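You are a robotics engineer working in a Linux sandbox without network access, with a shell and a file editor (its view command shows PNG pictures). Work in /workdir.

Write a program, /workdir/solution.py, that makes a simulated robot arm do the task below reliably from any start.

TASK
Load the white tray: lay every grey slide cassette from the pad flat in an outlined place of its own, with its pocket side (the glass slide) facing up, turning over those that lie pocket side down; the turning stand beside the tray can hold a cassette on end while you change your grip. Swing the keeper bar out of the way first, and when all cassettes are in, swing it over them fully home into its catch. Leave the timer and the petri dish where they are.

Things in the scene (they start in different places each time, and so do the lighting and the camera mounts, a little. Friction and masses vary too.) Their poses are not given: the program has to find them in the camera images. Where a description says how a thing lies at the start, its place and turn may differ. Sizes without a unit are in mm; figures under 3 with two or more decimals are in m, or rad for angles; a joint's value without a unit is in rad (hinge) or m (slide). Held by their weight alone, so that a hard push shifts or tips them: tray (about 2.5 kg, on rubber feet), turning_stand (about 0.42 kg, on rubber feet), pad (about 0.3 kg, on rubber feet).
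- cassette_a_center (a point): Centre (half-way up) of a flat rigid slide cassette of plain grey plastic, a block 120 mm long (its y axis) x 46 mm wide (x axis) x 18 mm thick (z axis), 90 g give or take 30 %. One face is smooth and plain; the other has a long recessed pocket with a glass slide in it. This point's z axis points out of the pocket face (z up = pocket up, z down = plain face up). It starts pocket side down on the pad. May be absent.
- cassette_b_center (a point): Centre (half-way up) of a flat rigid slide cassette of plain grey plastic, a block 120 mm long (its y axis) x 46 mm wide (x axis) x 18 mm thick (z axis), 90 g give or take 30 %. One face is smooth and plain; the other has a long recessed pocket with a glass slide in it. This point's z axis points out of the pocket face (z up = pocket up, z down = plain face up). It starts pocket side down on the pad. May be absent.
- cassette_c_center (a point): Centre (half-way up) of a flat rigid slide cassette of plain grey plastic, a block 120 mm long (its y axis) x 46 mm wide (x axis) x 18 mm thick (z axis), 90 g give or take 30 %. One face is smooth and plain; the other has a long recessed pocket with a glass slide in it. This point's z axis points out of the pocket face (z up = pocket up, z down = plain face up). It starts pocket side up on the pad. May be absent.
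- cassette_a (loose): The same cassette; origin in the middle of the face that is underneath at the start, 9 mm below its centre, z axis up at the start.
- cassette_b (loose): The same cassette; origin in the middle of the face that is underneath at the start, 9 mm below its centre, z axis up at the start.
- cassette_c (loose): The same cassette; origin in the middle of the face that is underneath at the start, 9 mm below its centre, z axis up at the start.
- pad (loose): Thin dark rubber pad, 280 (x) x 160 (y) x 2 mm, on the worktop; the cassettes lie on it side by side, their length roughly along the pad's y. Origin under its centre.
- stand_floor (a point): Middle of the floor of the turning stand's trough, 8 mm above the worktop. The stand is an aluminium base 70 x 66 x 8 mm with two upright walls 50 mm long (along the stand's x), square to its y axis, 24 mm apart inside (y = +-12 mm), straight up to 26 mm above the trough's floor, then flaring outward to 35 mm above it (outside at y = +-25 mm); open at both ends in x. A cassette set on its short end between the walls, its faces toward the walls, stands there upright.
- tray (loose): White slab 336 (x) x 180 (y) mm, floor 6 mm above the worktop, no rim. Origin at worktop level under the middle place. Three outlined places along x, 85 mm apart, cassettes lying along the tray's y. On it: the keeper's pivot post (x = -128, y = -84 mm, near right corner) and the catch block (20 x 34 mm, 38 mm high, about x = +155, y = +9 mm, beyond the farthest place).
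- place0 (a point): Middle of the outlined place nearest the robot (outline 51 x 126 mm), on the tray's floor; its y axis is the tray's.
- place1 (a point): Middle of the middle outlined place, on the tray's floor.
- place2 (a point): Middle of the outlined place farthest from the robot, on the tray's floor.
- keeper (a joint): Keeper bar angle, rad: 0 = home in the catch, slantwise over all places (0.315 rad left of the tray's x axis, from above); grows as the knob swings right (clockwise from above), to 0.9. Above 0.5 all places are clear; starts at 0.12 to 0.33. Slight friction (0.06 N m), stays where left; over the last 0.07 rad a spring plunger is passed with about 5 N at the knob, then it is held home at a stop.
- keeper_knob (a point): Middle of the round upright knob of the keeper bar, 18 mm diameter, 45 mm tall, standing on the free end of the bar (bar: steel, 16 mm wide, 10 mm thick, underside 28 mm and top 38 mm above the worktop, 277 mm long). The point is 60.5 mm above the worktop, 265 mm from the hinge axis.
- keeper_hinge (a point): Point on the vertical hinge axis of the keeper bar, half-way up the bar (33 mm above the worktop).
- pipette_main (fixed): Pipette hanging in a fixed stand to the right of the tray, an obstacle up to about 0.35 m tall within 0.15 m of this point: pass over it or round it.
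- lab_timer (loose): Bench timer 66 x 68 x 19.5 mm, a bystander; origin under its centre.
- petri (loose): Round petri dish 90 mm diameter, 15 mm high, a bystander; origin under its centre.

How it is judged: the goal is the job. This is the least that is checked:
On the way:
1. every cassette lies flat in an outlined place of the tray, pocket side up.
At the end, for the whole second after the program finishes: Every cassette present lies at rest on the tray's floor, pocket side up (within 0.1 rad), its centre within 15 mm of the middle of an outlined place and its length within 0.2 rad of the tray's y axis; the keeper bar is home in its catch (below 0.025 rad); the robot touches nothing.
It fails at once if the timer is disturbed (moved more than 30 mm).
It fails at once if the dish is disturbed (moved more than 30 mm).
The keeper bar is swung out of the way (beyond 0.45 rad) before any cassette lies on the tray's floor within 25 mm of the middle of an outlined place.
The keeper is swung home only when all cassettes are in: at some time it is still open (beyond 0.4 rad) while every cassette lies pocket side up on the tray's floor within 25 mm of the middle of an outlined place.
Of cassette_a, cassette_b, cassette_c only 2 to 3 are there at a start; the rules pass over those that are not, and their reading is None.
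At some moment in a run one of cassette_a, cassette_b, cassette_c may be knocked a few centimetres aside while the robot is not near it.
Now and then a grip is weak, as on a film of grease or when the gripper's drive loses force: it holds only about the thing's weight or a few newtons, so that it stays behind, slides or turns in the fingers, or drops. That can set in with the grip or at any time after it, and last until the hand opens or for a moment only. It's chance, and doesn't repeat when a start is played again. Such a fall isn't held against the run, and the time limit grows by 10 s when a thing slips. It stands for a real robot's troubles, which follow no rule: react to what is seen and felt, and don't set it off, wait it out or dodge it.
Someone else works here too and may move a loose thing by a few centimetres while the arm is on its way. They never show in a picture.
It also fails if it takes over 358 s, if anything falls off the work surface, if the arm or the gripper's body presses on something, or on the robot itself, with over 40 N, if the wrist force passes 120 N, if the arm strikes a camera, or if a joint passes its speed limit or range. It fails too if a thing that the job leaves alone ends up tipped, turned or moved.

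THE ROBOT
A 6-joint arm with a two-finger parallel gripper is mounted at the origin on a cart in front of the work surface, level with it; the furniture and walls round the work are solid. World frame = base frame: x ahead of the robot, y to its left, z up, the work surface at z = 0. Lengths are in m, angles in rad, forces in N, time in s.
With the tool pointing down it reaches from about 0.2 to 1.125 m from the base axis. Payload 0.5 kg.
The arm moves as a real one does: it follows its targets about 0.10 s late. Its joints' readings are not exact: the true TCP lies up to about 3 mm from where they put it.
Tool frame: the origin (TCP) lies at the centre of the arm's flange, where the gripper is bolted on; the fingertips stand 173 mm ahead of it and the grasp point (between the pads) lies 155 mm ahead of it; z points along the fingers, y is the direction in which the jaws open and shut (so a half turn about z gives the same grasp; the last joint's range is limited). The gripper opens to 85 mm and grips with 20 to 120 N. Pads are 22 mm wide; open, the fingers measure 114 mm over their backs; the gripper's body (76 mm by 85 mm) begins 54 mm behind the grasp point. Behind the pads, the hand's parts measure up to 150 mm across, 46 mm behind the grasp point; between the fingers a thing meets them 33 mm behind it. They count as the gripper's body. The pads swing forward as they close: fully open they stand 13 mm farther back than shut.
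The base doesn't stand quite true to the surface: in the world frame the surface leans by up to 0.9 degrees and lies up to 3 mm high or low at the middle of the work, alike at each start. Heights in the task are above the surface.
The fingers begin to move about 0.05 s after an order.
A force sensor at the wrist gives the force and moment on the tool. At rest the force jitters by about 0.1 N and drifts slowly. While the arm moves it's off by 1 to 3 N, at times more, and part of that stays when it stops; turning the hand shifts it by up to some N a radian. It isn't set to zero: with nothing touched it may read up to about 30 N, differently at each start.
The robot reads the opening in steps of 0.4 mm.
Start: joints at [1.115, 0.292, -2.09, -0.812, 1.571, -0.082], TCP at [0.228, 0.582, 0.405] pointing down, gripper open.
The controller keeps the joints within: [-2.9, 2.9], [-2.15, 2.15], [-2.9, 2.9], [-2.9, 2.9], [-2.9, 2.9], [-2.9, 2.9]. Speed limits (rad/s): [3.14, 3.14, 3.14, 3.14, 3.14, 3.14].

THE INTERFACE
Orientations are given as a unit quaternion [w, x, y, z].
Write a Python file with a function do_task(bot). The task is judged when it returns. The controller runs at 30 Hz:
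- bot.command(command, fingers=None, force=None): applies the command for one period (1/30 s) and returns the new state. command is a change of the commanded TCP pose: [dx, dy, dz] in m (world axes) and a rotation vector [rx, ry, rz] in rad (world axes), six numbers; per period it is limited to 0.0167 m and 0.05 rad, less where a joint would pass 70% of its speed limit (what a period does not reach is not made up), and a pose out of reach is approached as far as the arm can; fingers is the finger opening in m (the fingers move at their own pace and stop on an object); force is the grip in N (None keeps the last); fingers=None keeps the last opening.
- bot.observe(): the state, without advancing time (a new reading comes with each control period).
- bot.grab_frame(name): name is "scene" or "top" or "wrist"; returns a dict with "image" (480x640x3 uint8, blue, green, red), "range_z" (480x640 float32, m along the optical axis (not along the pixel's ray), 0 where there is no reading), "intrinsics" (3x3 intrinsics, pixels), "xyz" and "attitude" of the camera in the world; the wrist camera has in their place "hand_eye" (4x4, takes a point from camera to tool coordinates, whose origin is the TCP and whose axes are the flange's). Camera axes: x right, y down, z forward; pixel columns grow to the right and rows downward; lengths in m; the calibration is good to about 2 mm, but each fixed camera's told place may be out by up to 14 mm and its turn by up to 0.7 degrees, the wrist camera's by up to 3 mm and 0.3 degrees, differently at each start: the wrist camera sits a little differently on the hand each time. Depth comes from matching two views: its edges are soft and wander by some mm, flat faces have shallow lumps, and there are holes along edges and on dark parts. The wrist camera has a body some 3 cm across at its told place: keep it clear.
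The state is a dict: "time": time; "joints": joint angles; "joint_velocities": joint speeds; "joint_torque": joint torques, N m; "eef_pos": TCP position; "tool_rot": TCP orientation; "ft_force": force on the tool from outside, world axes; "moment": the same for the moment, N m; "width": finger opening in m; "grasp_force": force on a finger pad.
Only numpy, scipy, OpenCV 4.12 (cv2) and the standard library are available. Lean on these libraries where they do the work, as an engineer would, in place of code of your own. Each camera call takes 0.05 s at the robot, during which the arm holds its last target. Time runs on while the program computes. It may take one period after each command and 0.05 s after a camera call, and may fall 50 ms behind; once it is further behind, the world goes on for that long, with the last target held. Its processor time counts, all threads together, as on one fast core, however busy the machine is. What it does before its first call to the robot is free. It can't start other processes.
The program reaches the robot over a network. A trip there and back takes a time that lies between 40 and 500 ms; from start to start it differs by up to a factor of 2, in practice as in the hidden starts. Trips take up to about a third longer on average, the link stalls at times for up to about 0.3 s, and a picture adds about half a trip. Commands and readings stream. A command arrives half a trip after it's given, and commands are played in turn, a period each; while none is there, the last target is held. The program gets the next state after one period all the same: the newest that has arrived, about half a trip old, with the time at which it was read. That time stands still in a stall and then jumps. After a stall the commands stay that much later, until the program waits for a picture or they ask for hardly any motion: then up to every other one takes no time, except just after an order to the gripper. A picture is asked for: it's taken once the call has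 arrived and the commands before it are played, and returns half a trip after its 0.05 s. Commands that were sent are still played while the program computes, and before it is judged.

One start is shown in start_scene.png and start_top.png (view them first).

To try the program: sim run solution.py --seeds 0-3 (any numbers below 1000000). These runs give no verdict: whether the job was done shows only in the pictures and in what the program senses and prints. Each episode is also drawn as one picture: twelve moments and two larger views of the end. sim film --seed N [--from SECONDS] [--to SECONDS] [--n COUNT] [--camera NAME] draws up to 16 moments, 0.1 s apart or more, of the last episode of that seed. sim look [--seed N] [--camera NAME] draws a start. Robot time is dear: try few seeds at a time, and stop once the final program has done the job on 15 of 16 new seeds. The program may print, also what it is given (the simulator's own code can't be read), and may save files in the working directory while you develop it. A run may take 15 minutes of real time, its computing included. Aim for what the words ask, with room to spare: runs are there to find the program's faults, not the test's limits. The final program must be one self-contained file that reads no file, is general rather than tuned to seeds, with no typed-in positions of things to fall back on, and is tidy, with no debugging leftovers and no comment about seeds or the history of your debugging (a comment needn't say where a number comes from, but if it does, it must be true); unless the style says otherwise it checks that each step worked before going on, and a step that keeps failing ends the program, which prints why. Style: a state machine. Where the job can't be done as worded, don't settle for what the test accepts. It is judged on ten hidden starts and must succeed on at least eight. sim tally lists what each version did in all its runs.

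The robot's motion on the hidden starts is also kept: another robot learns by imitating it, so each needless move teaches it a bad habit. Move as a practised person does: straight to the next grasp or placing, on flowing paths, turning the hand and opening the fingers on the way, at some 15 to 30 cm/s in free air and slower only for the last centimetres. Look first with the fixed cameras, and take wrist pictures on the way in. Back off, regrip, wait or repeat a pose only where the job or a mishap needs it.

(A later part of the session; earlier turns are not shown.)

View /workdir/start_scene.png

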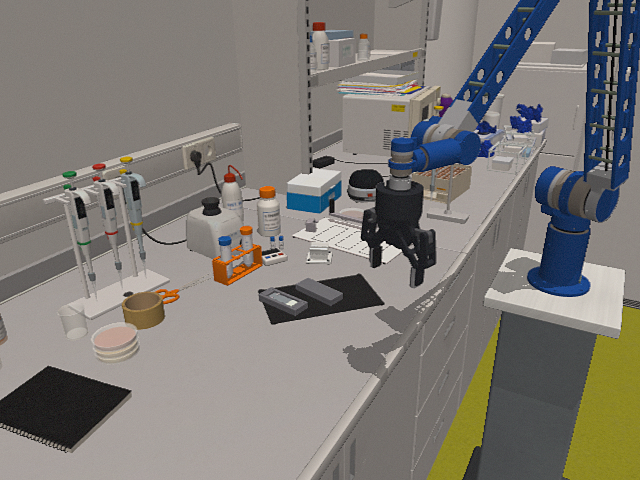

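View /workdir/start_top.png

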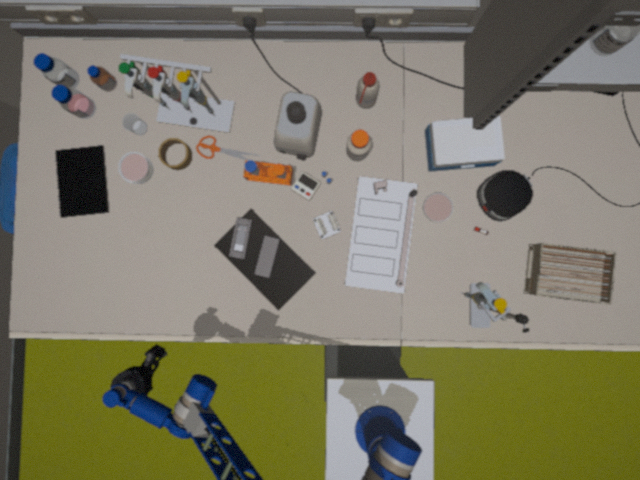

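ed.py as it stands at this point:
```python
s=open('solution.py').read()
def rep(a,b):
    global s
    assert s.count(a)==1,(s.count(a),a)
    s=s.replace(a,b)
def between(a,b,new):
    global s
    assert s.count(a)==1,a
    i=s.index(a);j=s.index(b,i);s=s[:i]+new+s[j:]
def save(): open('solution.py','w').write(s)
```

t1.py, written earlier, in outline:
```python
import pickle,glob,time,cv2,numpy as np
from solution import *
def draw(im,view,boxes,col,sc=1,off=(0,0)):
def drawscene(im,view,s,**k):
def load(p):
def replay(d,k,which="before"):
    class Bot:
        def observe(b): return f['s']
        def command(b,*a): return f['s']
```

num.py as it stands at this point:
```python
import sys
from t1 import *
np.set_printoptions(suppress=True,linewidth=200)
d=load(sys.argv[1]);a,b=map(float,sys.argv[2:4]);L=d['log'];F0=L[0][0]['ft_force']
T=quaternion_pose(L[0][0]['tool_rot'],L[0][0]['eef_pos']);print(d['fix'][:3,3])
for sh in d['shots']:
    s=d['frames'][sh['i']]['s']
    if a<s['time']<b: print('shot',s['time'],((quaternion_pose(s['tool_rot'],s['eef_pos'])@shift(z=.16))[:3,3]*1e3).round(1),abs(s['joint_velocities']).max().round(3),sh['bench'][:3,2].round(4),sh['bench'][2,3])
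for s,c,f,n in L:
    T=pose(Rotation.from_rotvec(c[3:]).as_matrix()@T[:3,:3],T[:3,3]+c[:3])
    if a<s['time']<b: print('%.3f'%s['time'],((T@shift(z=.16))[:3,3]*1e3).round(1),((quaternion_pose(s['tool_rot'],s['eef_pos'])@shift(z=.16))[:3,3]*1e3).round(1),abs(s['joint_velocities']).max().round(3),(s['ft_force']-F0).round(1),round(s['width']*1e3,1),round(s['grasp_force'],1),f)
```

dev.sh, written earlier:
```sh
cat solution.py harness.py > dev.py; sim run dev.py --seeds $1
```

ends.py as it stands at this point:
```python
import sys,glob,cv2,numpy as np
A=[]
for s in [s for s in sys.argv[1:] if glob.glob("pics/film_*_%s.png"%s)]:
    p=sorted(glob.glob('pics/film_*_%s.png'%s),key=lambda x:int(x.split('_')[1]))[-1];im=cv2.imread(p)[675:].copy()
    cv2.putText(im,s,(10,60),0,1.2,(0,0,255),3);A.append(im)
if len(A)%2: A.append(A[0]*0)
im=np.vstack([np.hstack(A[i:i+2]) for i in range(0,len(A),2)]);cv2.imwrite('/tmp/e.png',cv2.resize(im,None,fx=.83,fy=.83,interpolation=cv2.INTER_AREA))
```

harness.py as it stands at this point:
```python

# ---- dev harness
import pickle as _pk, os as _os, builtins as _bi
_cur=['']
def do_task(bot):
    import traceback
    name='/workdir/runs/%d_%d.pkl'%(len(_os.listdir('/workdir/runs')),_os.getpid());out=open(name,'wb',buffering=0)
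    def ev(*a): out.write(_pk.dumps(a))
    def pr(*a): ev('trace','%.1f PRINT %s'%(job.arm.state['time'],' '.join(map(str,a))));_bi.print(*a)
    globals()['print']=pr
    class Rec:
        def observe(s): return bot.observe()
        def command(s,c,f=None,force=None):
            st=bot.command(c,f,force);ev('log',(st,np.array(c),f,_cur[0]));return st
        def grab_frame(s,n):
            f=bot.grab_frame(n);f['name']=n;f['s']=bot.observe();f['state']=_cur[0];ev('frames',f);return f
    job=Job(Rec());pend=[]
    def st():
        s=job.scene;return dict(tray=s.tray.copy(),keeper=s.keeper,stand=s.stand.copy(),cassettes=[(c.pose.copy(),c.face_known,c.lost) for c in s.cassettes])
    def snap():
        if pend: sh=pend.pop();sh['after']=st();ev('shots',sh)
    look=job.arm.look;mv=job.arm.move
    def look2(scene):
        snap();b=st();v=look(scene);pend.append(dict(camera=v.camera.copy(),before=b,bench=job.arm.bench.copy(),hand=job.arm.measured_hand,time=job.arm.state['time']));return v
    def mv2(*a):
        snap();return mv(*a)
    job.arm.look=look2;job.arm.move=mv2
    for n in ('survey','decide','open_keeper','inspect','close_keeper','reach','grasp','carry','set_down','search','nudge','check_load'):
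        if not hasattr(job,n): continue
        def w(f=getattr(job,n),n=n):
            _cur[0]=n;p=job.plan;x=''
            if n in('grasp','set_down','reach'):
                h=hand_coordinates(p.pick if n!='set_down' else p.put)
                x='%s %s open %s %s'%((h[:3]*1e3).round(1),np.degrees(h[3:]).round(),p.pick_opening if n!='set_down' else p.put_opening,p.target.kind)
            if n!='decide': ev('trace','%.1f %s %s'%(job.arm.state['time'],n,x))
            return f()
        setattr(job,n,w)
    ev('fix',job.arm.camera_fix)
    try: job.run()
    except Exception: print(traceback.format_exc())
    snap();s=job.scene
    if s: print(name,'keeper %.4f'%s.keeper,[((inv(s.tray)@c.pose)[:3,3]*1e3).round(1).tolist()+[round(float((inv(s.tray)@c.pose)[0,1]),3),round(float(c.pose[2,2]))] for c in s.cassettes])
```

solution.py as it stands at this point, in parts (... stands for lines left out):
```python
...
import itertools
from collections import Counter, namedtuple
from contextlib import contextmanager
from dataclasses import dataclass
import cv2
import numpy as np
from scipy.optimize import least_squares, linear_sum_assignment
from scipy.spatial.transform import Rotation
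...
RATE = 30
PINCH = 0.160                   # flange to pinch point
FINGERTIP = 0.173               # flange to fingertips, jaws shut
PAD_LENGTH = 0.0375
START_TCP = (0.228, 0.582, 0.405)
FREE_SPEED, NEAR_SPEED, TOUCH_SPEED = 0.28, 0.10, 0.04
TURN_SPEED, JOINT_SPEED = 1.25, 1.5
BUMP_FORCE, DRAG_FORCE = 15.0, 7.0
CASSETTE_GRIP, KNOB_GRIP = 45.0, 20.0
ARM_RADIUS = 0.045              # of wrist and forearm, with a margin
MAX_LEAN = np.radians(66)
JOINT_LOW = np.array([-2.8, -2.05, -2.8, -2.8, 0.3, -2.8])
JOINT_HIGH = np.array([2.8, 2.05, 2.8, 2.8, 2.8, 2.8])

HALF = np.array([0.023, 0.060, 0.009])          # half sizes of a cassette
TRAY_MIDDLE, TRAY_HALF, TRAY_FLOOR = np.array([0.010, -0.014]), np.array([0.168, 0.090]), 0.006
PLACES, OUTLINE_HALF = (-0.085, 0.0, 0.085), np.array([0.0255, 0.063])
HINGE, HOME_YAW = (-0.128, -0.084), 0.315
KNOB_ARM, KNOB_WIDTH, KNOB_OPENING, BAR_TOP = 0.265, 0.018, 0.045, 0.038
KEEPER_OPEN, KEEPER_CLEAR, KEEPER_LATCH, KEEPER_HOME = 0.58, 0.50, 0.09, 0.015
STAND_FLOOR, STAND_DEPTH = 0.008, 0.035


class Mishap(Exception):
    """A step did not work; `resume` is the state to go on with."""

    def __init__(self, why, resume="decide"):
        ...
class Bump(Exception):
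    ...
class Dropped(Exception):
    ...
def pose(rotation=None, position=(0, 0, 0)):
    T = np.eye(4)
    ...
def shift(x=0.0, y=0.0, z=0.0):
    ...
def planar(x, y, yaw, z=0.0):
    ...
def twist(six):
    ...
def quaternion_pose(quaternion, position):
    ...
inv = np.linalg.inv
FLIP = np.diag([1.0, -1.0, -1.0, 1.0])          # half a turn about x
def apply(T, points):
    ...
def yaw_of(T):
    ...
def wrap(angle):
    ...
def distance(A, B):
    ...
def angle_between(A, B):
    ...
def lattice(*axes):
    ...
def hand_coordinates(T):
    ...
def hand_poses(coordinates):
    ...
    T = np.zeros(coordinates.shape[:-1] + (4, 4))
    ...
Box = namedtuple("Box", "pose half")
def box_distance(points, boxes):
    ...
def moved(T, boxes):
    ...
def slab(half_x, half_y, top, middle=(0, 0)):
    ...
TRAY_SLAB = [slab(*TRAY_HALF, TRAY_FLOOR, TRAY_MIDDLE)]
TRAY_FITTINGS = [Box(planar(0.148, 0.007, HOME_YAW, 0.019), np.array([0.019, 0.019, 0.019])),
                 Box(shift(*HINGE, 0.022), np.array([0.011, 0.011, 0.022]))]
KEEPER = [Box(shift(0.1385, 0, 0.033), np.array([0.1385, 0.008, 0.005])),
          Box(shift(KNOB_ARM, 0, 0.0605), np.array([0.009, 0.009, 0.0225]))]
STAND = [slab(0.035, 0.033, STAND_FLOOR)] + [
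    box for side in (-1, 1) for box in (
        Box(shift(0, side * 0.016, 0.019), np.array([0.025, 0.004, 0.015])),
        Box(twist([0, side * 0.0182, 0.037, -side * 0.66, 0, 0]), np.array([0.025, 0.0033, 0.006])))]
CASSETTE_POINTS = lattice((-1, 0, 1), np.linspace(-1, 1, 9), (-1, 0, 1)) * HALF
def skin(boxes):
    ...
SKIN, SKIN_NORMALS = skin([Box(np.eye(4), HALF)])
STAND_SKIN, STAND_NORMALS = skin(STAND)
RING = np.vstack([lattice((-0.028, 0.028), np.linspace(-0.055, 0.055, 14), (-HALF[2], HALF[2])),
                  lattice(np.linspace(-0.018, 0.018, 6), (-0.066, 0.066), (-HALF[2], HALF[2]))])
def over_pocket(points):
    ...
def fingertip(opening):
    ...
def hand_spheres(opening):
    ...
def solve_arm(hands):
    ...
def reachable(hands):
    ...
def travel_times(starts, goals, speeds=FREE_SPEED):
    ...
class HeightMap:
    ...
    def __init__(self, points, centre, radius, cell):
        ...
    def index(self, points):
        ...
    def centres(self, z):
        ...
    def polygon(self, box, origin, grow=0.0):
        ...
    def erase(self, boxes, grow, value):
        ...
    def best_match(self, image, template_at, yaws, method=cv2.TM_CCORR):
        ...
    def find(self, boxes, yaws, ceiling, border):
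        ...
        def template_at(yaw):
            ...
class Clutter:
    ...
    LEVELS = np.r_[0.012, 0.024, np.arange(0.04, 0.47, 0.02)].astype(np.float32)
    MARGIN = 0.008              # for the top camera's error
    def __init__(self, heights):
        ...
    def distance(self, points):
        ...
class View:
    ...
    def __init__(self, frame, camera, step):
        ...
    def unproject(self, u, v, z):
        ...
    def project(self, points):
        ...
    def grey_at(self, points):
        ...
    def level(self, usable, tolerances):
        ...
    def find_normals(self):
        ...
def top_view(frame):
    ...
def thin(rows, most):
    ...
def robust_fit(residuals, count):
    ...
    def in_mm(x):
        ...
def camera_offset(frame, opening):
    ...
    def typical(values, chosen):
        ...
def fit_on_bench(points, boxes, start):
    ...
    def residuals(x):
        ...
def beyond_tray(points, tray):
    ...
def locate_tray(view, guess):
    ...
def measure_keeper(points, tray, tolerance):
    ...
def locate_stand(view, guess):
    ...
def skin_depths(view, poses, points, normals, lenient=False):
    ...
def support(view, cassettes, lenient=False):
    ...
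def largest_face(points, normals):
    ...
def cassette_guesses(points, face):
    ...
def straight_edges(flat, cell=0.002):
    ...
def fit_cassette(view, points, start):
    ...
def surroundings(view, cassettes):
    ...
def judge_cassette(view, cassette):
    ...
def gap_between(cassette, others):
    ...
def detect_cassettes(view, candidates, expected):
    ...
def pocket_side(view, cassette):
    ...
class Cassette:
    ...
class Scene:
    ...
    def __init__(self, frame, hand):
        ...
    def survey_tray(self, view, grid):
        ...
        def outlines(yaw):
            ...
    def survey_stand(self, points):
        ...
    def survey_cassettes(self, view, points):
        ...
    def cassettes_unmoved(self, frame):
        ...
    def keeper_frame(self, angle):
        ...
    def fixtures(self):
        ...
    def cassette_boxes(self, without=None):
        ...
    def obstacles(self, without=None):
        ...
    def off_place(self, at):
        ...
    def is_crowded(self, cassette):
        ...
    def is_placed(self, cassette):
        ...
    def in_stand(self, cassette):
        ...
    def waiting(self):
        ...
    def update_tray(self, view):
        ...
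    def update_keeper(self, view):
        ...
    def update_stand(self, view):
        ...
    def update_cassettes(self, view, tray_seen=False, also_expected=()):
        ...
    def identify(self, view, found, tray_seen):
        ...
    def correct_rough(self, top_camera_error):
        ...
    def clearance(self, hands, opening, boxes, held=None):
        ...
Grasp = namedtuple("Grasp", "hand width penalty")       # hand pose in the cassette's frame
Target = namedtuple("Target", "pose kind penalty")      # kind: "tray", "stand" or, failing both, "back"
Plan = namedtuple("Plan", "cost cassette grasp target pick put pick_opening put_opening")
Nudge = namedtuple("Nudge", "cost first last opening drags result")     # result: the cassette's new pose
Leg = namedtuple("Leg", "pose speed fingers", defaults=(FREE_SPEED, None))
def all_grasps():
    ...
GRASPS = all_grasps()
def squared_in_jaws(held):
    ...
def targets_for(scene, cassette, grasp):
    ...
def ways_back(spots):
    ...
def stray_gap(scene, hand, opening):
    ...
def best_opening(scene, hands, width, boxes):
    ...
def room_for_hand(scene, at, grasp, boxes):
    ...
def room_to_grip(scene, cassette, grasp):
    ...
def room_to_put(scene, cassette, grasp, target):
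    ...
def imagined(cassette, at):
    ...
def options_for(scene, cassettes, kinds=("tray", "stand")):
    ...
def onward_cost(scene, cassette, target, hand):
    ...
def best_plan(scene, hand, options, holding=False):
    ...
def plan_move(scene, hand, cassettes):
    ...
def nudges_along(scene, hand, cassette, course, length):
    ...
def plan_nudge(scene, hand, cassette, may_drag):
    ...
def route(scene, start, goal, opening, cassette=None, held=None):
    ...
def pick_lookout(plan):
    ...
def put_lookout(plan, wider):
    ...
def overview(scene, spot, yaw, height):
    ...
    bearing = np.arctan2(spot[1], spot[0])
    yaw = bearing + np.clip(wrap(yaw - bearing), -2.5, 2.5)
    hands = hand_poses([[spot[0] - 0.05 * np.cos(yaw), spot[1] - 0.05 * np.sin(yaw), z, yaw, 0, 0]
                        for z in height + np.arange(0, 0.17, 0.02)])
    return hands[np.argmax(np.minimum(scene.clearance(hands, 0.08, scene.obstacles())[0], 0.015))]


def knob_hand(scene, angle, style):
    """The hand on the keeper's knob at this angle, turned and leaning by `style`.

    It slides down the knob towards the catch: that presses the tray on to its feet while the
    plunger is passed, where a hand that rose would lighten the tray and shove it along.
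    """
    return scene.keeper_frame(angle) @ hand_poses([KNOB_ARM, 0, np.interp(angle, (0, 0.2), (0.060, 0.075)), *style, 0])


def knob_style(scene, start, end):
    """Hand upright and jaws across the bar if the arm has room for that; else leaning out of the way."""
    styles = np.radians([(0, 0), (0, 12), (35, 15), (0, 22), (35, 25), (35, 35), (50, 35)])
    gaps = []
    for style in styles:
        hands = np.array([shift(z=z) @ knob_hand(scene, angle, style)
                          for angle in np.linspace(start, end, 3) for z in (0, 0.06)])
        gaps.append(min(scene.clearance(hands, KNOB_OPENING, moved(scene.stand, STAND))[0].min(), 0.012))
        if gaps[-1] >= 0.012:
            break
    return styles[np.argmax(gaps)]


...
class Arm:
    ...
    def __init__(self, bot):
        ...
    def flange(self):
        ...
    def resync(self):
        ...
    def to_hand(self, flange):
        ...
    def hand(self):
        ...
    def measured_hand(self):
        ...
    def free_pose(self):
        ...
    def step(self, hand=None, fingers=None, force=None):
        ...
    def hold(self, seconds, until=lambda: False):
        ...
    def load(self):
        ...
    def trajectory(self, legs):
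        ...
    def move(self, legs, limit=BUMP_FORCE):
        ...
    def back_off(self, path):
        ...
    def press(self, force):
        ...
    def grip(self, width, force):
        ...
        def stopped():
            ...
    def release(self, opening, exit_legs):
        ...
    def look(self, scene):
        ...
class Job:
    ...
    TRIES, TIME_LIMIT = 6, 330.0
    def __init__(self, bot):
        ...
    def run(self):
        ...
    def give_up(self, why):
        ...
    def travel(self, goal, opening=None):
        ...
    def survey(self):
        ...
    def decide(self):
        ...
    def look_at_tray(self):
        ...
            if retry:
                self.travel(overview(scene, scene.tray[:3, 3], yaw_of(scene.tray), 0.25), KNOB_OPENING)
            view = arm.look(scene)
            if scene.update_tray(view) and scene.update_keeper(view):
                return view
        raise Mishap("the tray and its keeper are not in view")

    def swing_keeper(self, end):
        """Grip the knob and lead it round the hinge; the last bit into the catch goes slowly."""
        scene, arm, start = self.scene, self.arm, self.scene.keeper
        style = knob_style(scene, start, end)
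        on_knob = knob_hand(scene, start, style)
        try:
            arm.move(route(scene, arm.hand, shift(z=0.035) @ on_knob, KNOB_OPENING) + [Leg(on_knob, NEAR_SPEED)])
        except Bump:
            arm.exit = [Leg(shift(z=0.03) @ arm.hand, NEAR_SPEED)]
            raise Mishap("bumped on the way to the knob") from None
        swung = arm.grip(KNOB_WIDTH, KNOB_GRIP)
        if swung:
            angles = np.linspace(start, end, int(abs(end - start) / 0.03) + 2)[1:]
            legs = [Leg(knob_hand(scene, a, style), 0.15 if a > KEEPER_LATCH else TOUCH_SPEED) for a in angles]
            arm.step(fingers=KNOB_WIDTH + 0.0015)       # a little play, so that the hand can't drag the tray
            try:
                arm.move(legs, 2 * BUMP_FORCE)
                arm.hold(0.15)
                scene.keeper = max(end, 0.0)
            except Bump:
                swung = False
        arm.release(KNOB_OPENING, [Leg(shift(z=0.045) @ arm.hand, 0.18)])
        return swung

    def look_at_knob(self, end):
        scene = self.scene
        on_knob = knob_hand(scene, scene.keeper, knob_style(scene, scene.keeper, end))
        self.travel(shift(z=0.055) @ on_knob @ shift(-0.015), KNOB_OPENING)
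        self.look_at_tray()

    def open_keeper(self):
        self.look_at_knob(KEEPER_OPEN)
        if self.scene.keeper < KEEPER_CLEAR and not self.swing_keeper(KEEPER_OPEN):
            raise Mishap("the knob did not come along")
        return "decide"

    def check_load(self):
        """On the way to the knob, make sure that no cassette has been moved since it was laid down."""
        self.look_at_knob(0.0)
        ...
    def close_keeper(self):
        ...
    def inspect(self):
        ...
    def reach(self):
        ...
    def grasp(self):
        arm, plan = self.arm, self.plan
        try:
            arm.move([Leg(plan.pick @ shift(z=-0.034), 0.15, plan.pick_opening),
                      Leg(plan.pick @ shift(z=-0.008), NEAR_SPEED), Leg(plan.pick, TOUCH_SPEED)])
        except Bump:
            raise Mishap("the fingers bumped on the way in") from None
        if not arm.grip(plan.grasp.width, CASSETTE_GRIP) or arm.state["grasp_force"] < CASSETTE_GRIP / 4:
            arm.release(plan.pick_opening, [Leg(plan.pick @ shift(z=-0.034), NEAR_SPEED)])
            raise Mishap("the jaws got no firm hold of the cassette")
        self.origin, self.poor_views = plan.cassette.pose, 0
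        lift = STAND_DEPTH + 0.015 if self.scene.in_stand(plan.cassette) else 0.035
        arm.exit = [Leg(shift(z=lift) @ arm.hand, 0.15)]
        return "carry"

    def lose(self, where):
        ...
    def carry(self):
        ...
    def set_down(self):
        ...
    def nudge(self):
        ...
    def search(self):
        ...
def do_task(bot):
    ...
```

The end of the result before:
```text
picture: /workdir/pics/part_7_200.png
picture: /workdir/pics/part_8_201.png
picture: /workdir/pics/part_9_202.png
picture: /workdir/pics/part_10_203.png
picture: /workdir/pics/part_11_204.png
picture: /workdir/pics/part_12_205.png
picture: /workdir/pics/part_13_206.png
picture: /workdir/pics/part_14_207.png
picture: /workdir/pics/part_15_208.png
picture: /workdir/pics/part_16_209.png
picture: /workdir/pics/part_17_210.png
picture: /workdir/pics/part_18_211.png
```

```bash
cd /workdir && python3 - <<'E'
import cv2,numpy as np
A=[]
for i in range(12):
    im=cv2.imread('pics/part_%d_%d.png'%(7+i,200+i));h,w=im.shape[:2]
    if i==0: print(im.shape)
    t=300 if h==225 else w//2
    a,b=im[:,:t],im[:,t:2*t];m=cv2.resize(np.hstack([a[h//6:h*4//5,t//4:t*9//10],b[h//6:h*4//5,t//4:t*9//10]]),(660,240),interpolation=cv2.INTER_CUBIC)
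    cv2.putText(m,str(200+i),(5,230),0,.8,(0,0,255),2);A.append(m)
cv2.imwrite('/tmp/e.png',np.vstack([np.hstack(A[i:i+3]) for i in range(0,12,3)]))
E
```

View /tmp/e.png

```text
(450, 1200, 3)
```

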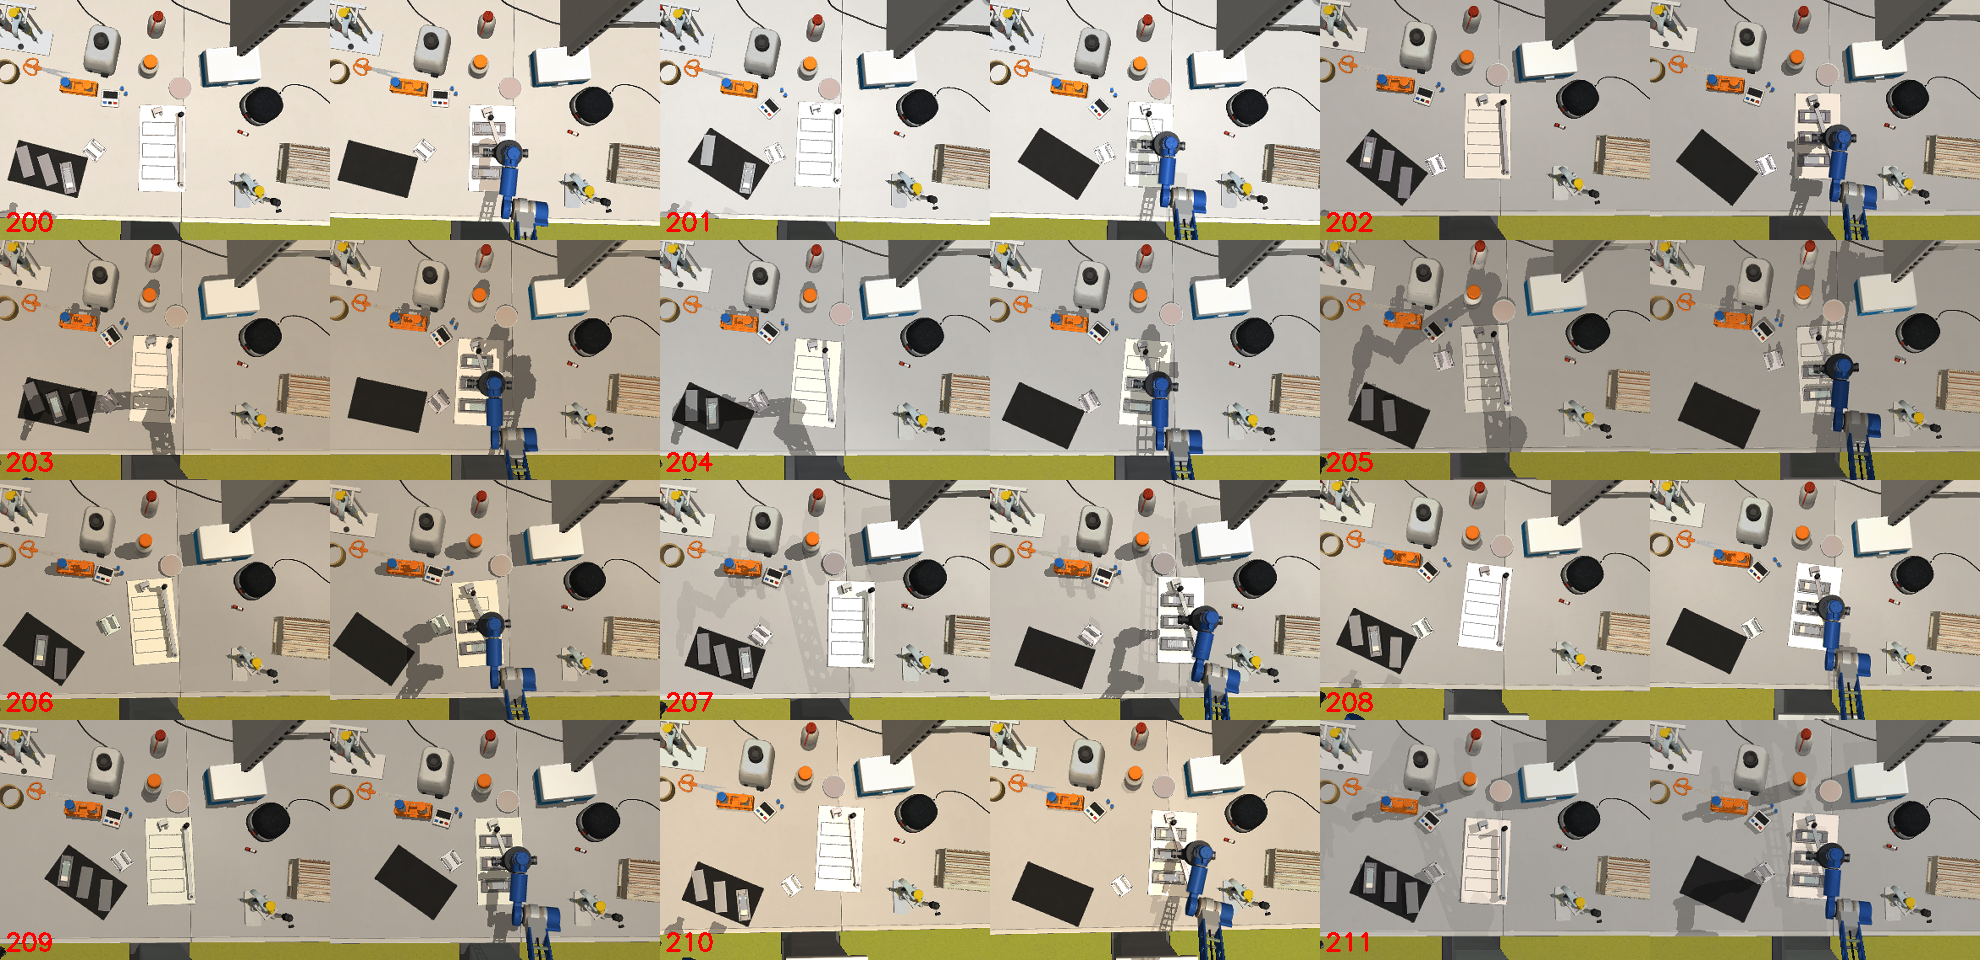

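```bash
cd /workdir && cp solution.py v3.py && python3 - <<'E'
from ed import *
between("def knob_hand(","def knob_style",'''def knob_hand(scene, angle, style, unlatching=False):
    """The hand on the keeper's knob at this angle, turned and leaning by `style`.

    It slides down the knob while the plunger is passed, either way: that presses the tray on to
    its feet, where a hand that rose would lighten the tray and shove it along.
    """
    angles, heights = ((0, KEEPER_FREE, 0.3), (0.075, 0.060, 0.075)) if unlatching else ((0, 0.2), (0.060, 0.075))
    return scene.keeper_frame(angle) @ hand_poses([KNOB_ARM, 0, np.interp(angle, angles, heights), *style, 0])


''')
rep("KEEPER_OPEN, KEEPER_CLEAR, KEEPER_LATCH, KEEPER_HOME = 0.58, 0.50, 0.09, 0.015","KEEPER_OPEN, KEEPER_CLEAR, KEEPER_FREE, KEEPER_LATCH, KEEPER_HOME = 0.58, 0.50, 0.13, 0.09, 0.015")
rep("BUMP_FORCE, DRAG_FORCE = 15.0, 7.0","BUMP_FORCE, DRAG_FORCE, FREE_SWING_FORCE = 15.0, 7.0, 6.0")
between("    def swing_keeper(","    def look_at_knob",'''    def swing_keeper(self, end):
        """Grip the knob and lead it round the hinge; the bit past the plunger goes slowly."""
        scene, arm, start = self.scene, self.arm, self.scene.keeper
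        style, unlatching = knob_style(scene, start, end), start < KEEPER_LATCH < end

        def arc(first, last):
            return [Leg(knob_hand(scene, angle, style, unlatching), 0.15 if angle > KEEPER_LATCH else TOUCH_SPEED)
                    for angle in np.linspace(first, last, int(abs(last - first) / 0.03) + 2)[1:]]

        on_knob = knob_hand(scene, start, style, unlatching)
        try:
            arm.move(route(scene, arm.hand, shift(z=0.035) @ on_knob, KNOB_OPENING) + [Leg(on_knob, NEAR_SPEED)])
        except Bump:
            arm.exit = [Leg(shift(z=0.03) @ arm.hand, NEAR_SPEED)]
            raise Mishap("bumped on the way to the knob") from None
        swung = arm.grip(KNOB_WIDTH, KNOB_GRIP)
        if swung:
            arm.step(fingers=KNOB_WIDTH + 0.0015)       # a little play, so that the hand can't drag the tray
            try:
                if unlatching:
                    # Out of the catch the bar must swing freely; if not, the tray is coming along.
                    arm.move(arc(start, KEEPER_FREE), 2 * BUMP_FORCE)
                    arm.hold(0.3)
                    arm.move(arc(KEEPER_FREE, end), FREE_SWING_FORCE - arm.load())
                else:
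                    arm.move(arc(start, end), 2 * BUMP_FORCE)
                arm.hold(0.15)
                scene.keeper = max(end, 0.0)
            except Bump:
                swung = False
        arm.release(KNOB_OPENING, [Leg(shift(z=0.045) @ arm.hand, 0.18)])
        return swung

''')
rep("""        lift = STAND_DEPTH + 0.015 if self.scene.in_stand(plan.cassette) else 0.035
        arm.exit = [Leg(shift(z=lift) @ arm.hand, 0.15)]
""","""        arm.exit = [Leg(shift(z=0.035) @ arm.hand, 0.15)]
        if self.scene.in_stand(plan.cassette):
            # High enough that a cassette which slides down to the fingertips can't tow the stand away.
            clear = STAND_FLOOR + STAND_DEPTH + 2 * HALF[1] + 0.02
            arm.exit.append(Leg(shift(z=max(clear - arm.hand[2, 3], 0.05)) @ arm.hand, 0.22))
""")
save()
E
sed -i "s/f=bot.grab_frame(n);f\['name'\]=n;f\['s'\]=bot.observe();f\['state'\]=_cur\[0\];ev('frames',f)/&/" harness.py; awk 'length>120{print NR}' solution.py; sh dev.sh 308-309
```

```text
seed 308: ran (83.1 s, 2.73 s of it while the program computed)
  peaks (forces smoothed over 0.04 s; joint_speed as a share of its limit): {'wrist_N': 18.4, 'joint_speed': 0.49}; upsets: ['tray was moved 21 mm at 3.3 s', 'cassette_a knocked at 53.8 s']
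  printed:
    54.4 s, inspect: a cassette is not in its place
    66.9 s, nudge: a cassette was hemmed in and had to be nudged
    Done after 81.7 s: 2 cassettes in, keeper home.
    /workdir/runs/31_4465.pkl keeper 0.0005 [[-1.0, -1.1, 14.8, -0.009, 1], [-87.1, 0.8, 14.8, -0.006, 1]]
seed 309: ran (88.46 s, 2.64 s of it while the program computed)
  peaks (forces smoothed over 0.04 s; joint_speed as a share of its limit): {'wrist_N': 13.63, 'joint_speed': 0.49}; upsets: ['cassette_a knocked at 63.8 s']
  printed:
    64.5 s, inspect: a cassette is not in its place
    Done after 87.0 s: 3 cassettes in, keeper home.
    /workdir/runs/32_4466.pkl keeper 0.0009 [[-86.4, 0.4, 15.1, -0.003, 1], [87.1, -3.5, 15.2, 0.019, 1], [-0.7, -2.9, 15.1, -0.015, 1]]
seed 308 drawn, picture: /workdir/pics/film_73_308.png
seed 309 drawn, picture: /workdir/pics/film_73_309.png
2 run
```

```bash
cd /workdir && python3 - <<'E'
from t1 import *
for r in (31,32):
    d=load(glob.glob('runs/%d_*'%r)[0]);print(r,[(d['frames'][s['i']]['state'][:4],(s['after']['tray'][:2,3]*1e3).round().tolist(),round(float(yaw_of(s['after']['tray'])),3)) for s in d['shots'] if d['frames'][s['i']]['state'] in('open_keeper','check_load','inspect')])
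E
python3 num.py runs/32_* 67.6 71 | awk 'NR%3==0'; python3 show.py runs/32_* | tail -20
```

View /tmp/b.png

```text
31 [('open', [544.0, -63.0], -0.079), ('chec', [544.0, -64.0], -0.079), ('insp', [546.0, -63.0], -0.071), ('open', [545.0, -63.0], -0.078), ('chec', [544.0, -63.0], -0.08), ('insp', [546.0, -62.0], -0.079)]
32 [('open', [535.0, -42.0], -0.049), ('chec', [536.0, -42.0], -0.053), ('insp', [536.0, -42.0], -0.049), ('open', [536.0, -42.0], -0.052), ('chec', [535.0, -42.0], -0.053), ('insp', [536.0, -41.0], -0.051)]
67.642 [660.1 -51.9  70.4] [661.3 -51.7  71.4] 0.004 [ 0.2 -1.3  1.2] 16.9 23.2 None
67.742 [660.2 -52.3  70.2] [661.3 -51.7  71.4] 0.005 [ 1.3 -1.2  1.6] 16.9 23.2 None
67.842 [660.7 -54.1  69.4] [660.8 -51.4  71.1] 0.018 [0.2 0.7 0.3] 19.3 0.0 None
67.933 [661.4 -57.2  67.9] [660.4 -51.3  70.9] 0.014 [0.3 0.4 0.6] 19.3 0.0 None
68.042 [662.3 -60.7  66.3] [660.4 -51.2  70.9] 0.034 [-0.   0.5  0.6] 19.3 0.1 None
68.142 [663.  -64.2  64.6] [660.1 -51.7  69.6] 0.06 [0.8 1.4 0.1] 19.3 0.0 None
68.233 [663.8 -67.9  62.9] [659.7 -54.2  67.3] 0.113 [-0.7  3.8  3.5] 19.7 1.8 None
68.342 [664.8 -73.5  60.3] [660.9 -56.2  66.1] 0.063 [-4.2  8.1  8.4] 19.7 4.3 None
68.442 [665.9 -80.4  57.1] [662.5 -61.1  64.8] 0.08 [0.1 3.4 2.4] 19.7 1.1 None
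68.492 [666.6 -84.6  55.2] [663.2 -64.2  63.7] 0.1 [0.4 2.2 1.1] 19.7 0.3 None
68.650 [666.7 -85.3  54.9] [665.5 -76.7  58.8] 0.126 [-0.9  1.   0.3] 19.3 0.1 None
68.750 [666.7 -85.3  54.9] [666.4 -82.5  56.5] 0.066 [-0.   0.6  0.5] 19.3 0.1 None
68.842 [666.7 -85.3  54.9] [666.9 -85.2  55.6] 0.029 [0.2 0.4 0.9] 19.3 0.1 None
68.950 [666.7 -85.3  54.9] [667.1 -85.7  55.5] 0.009 [0.4 1.2 0.4] 19.3 0.0 None
69.042 [666.7 -85.5  54.9] [667.  -85.7  55.5] 0.003 [0.2 0.9 0.6] 19.3 0.0 None
69.142 [667.1 -88.6  55.9] [667.1 -85.7  55.5] 0.003 [0.2 1.2 0.2] 19.3 0.0 None
69.242 [667.9 -97.7  58.8] [667.1 -85.6  55.5] 0.025 [0.6 0.7 0.3] 19.3 0.0 None
69.342 [ 668.7 -110.9   62.9] [667.2 -86.9  55.8] 0.1 [ 1.   2.1 -0.3] 19.3 0.1 None
69.442 [ 668.9 -125.1   66.6] [667.6 -94.2  57.1] 0.199 [ 0.2  2.  -0.4] 19.3 0.2 None
69.542 [ 668.3 -139.5   68.5] [ 668.2 -107.    59.2] 0.254 [ 0.3  1.1 -0.4] 19.3 0.2 None
69.650 [ 666.8 -154.    68.8] [ 668.3 -123.1   62.2] 0.266 [ 0.3  1.5 -0.6] 19.3 0.1 None
69.742 [ 664.6 -168.5   68.6] [ 668.2 -136.9   65.5] 0.273 [ 0.1  1.4 -0.1] 19.3 0.1 None
69.842 [ 661.6 -182.8   68.4] [ 667.3 -151.8   67.7] 0.276 [0.  3.2 0.4] 19.3 0.1 None
69.942 [ 658.4 -195.    68.3] [ 665.2 -166.4   68.6] 0.275 [-0.2  1.4  0.2] 19.3 0.1 None
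70.042 [ 656.5 -201.5   68.2] [ 662.5 -180.7   69.2] 0.261 [0.7 1.7 0.3] 19.3 0.1 None
70.142 [ 656.1 -203.    68.2] [ 659.4 -193.4   69.5] 0.193 [-0.   0.7 -0.3] 19.3 0.1 None
70.233 [ 656.1 -203.1   68.2] [ 657.3 -200.9   69.6] 0.098 [0.3 0.1 0.4] 19.3 0.1 None
70.342 [ 656.1 -203.1   68.2] [ 656.5 -203.5   69.6] 0.023 [0.5 0.9 0.3] 19.3 0.1 0.045
70.433 [ 656.1 -203.1   68.2] [ 656.5 -203.6   69.6] 0.003 [0.9 1.2 0.4] 19.3 0.0 None
70.542 [ 656.1 -203.1   68.2] [ 656.5 -203.5   69.6] 0.004 [1.1 1.1 0.8] 26.8 0.0 None
70.642 [ 656.1 -203.1   68.2] [ 656.5 -203.5   69.6] 0.006 [0.9 1.2 0.3] 41.4 0.0 None
70.742 [ 656.1 -203.1   69.1] [ 656.5 -203.5   69.6] 0.005 [0.9 1.  0.6] 44.9 0.0 None
70.842 [ 656.2 -203.2   75.5] [ 656.5 -203.5   69.6] 0.004 [0.7 1.2 0.6] 44.9 0.0 None
70.942 [ 656.3 -203.2   89.4] [ 656.2 -203.4   69.6] 0.054 [1.1 1.1 0.2] 44.9 0.0 None
42.2 carry 
44.9 set_down [456.8 225.4  97.8] [117.  55.  -0.] open 0.068 stand
46.5 reach [465.2 208.8 113. ] [117. -55.   0.] open 0.068 tray
49.6 grasp [465.3 208.7 113.5] [118. -55.  -1.] open 0.068 tray
51.1 carry 
53.9 set_down [623.9  -2.8  25.9] [87. 35. -0.] open 0.068 tray
55.4 check_load 
58.3 close_keeper 
62.1 inspect 
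64.5 PRINT 64.5 s, inspect: a cassette is not in its place
64.5 open_keeper 
70.3 reach [592.3  26.8  20.2] [-93.   0.   0.] open 0.068 tray
73.2 grasp [592.9  28.   20.3] [-91.  -0.  -0.] open 0.068 tray
74.9 carry 
76.5 set_down [626.   -1.7  18.7] [-93.  -0.  -0.] open 0.068 tray
78.0 check_load 
80.8 close_keeper 
84.7 inspect 
87.0 PRINT Done after 87.0 s: 3 cassettes in, keeper home.
87.0 PRINT /workdir/runs/32_4466.pkl keeper 0.0009 [[-86.4, 0.4, 15.1, -0.003, 1], [87.1, -3.5, 15.2, 0.019, 1], [-0.7, -2.9, 15.1, -0.015, 1]]
```

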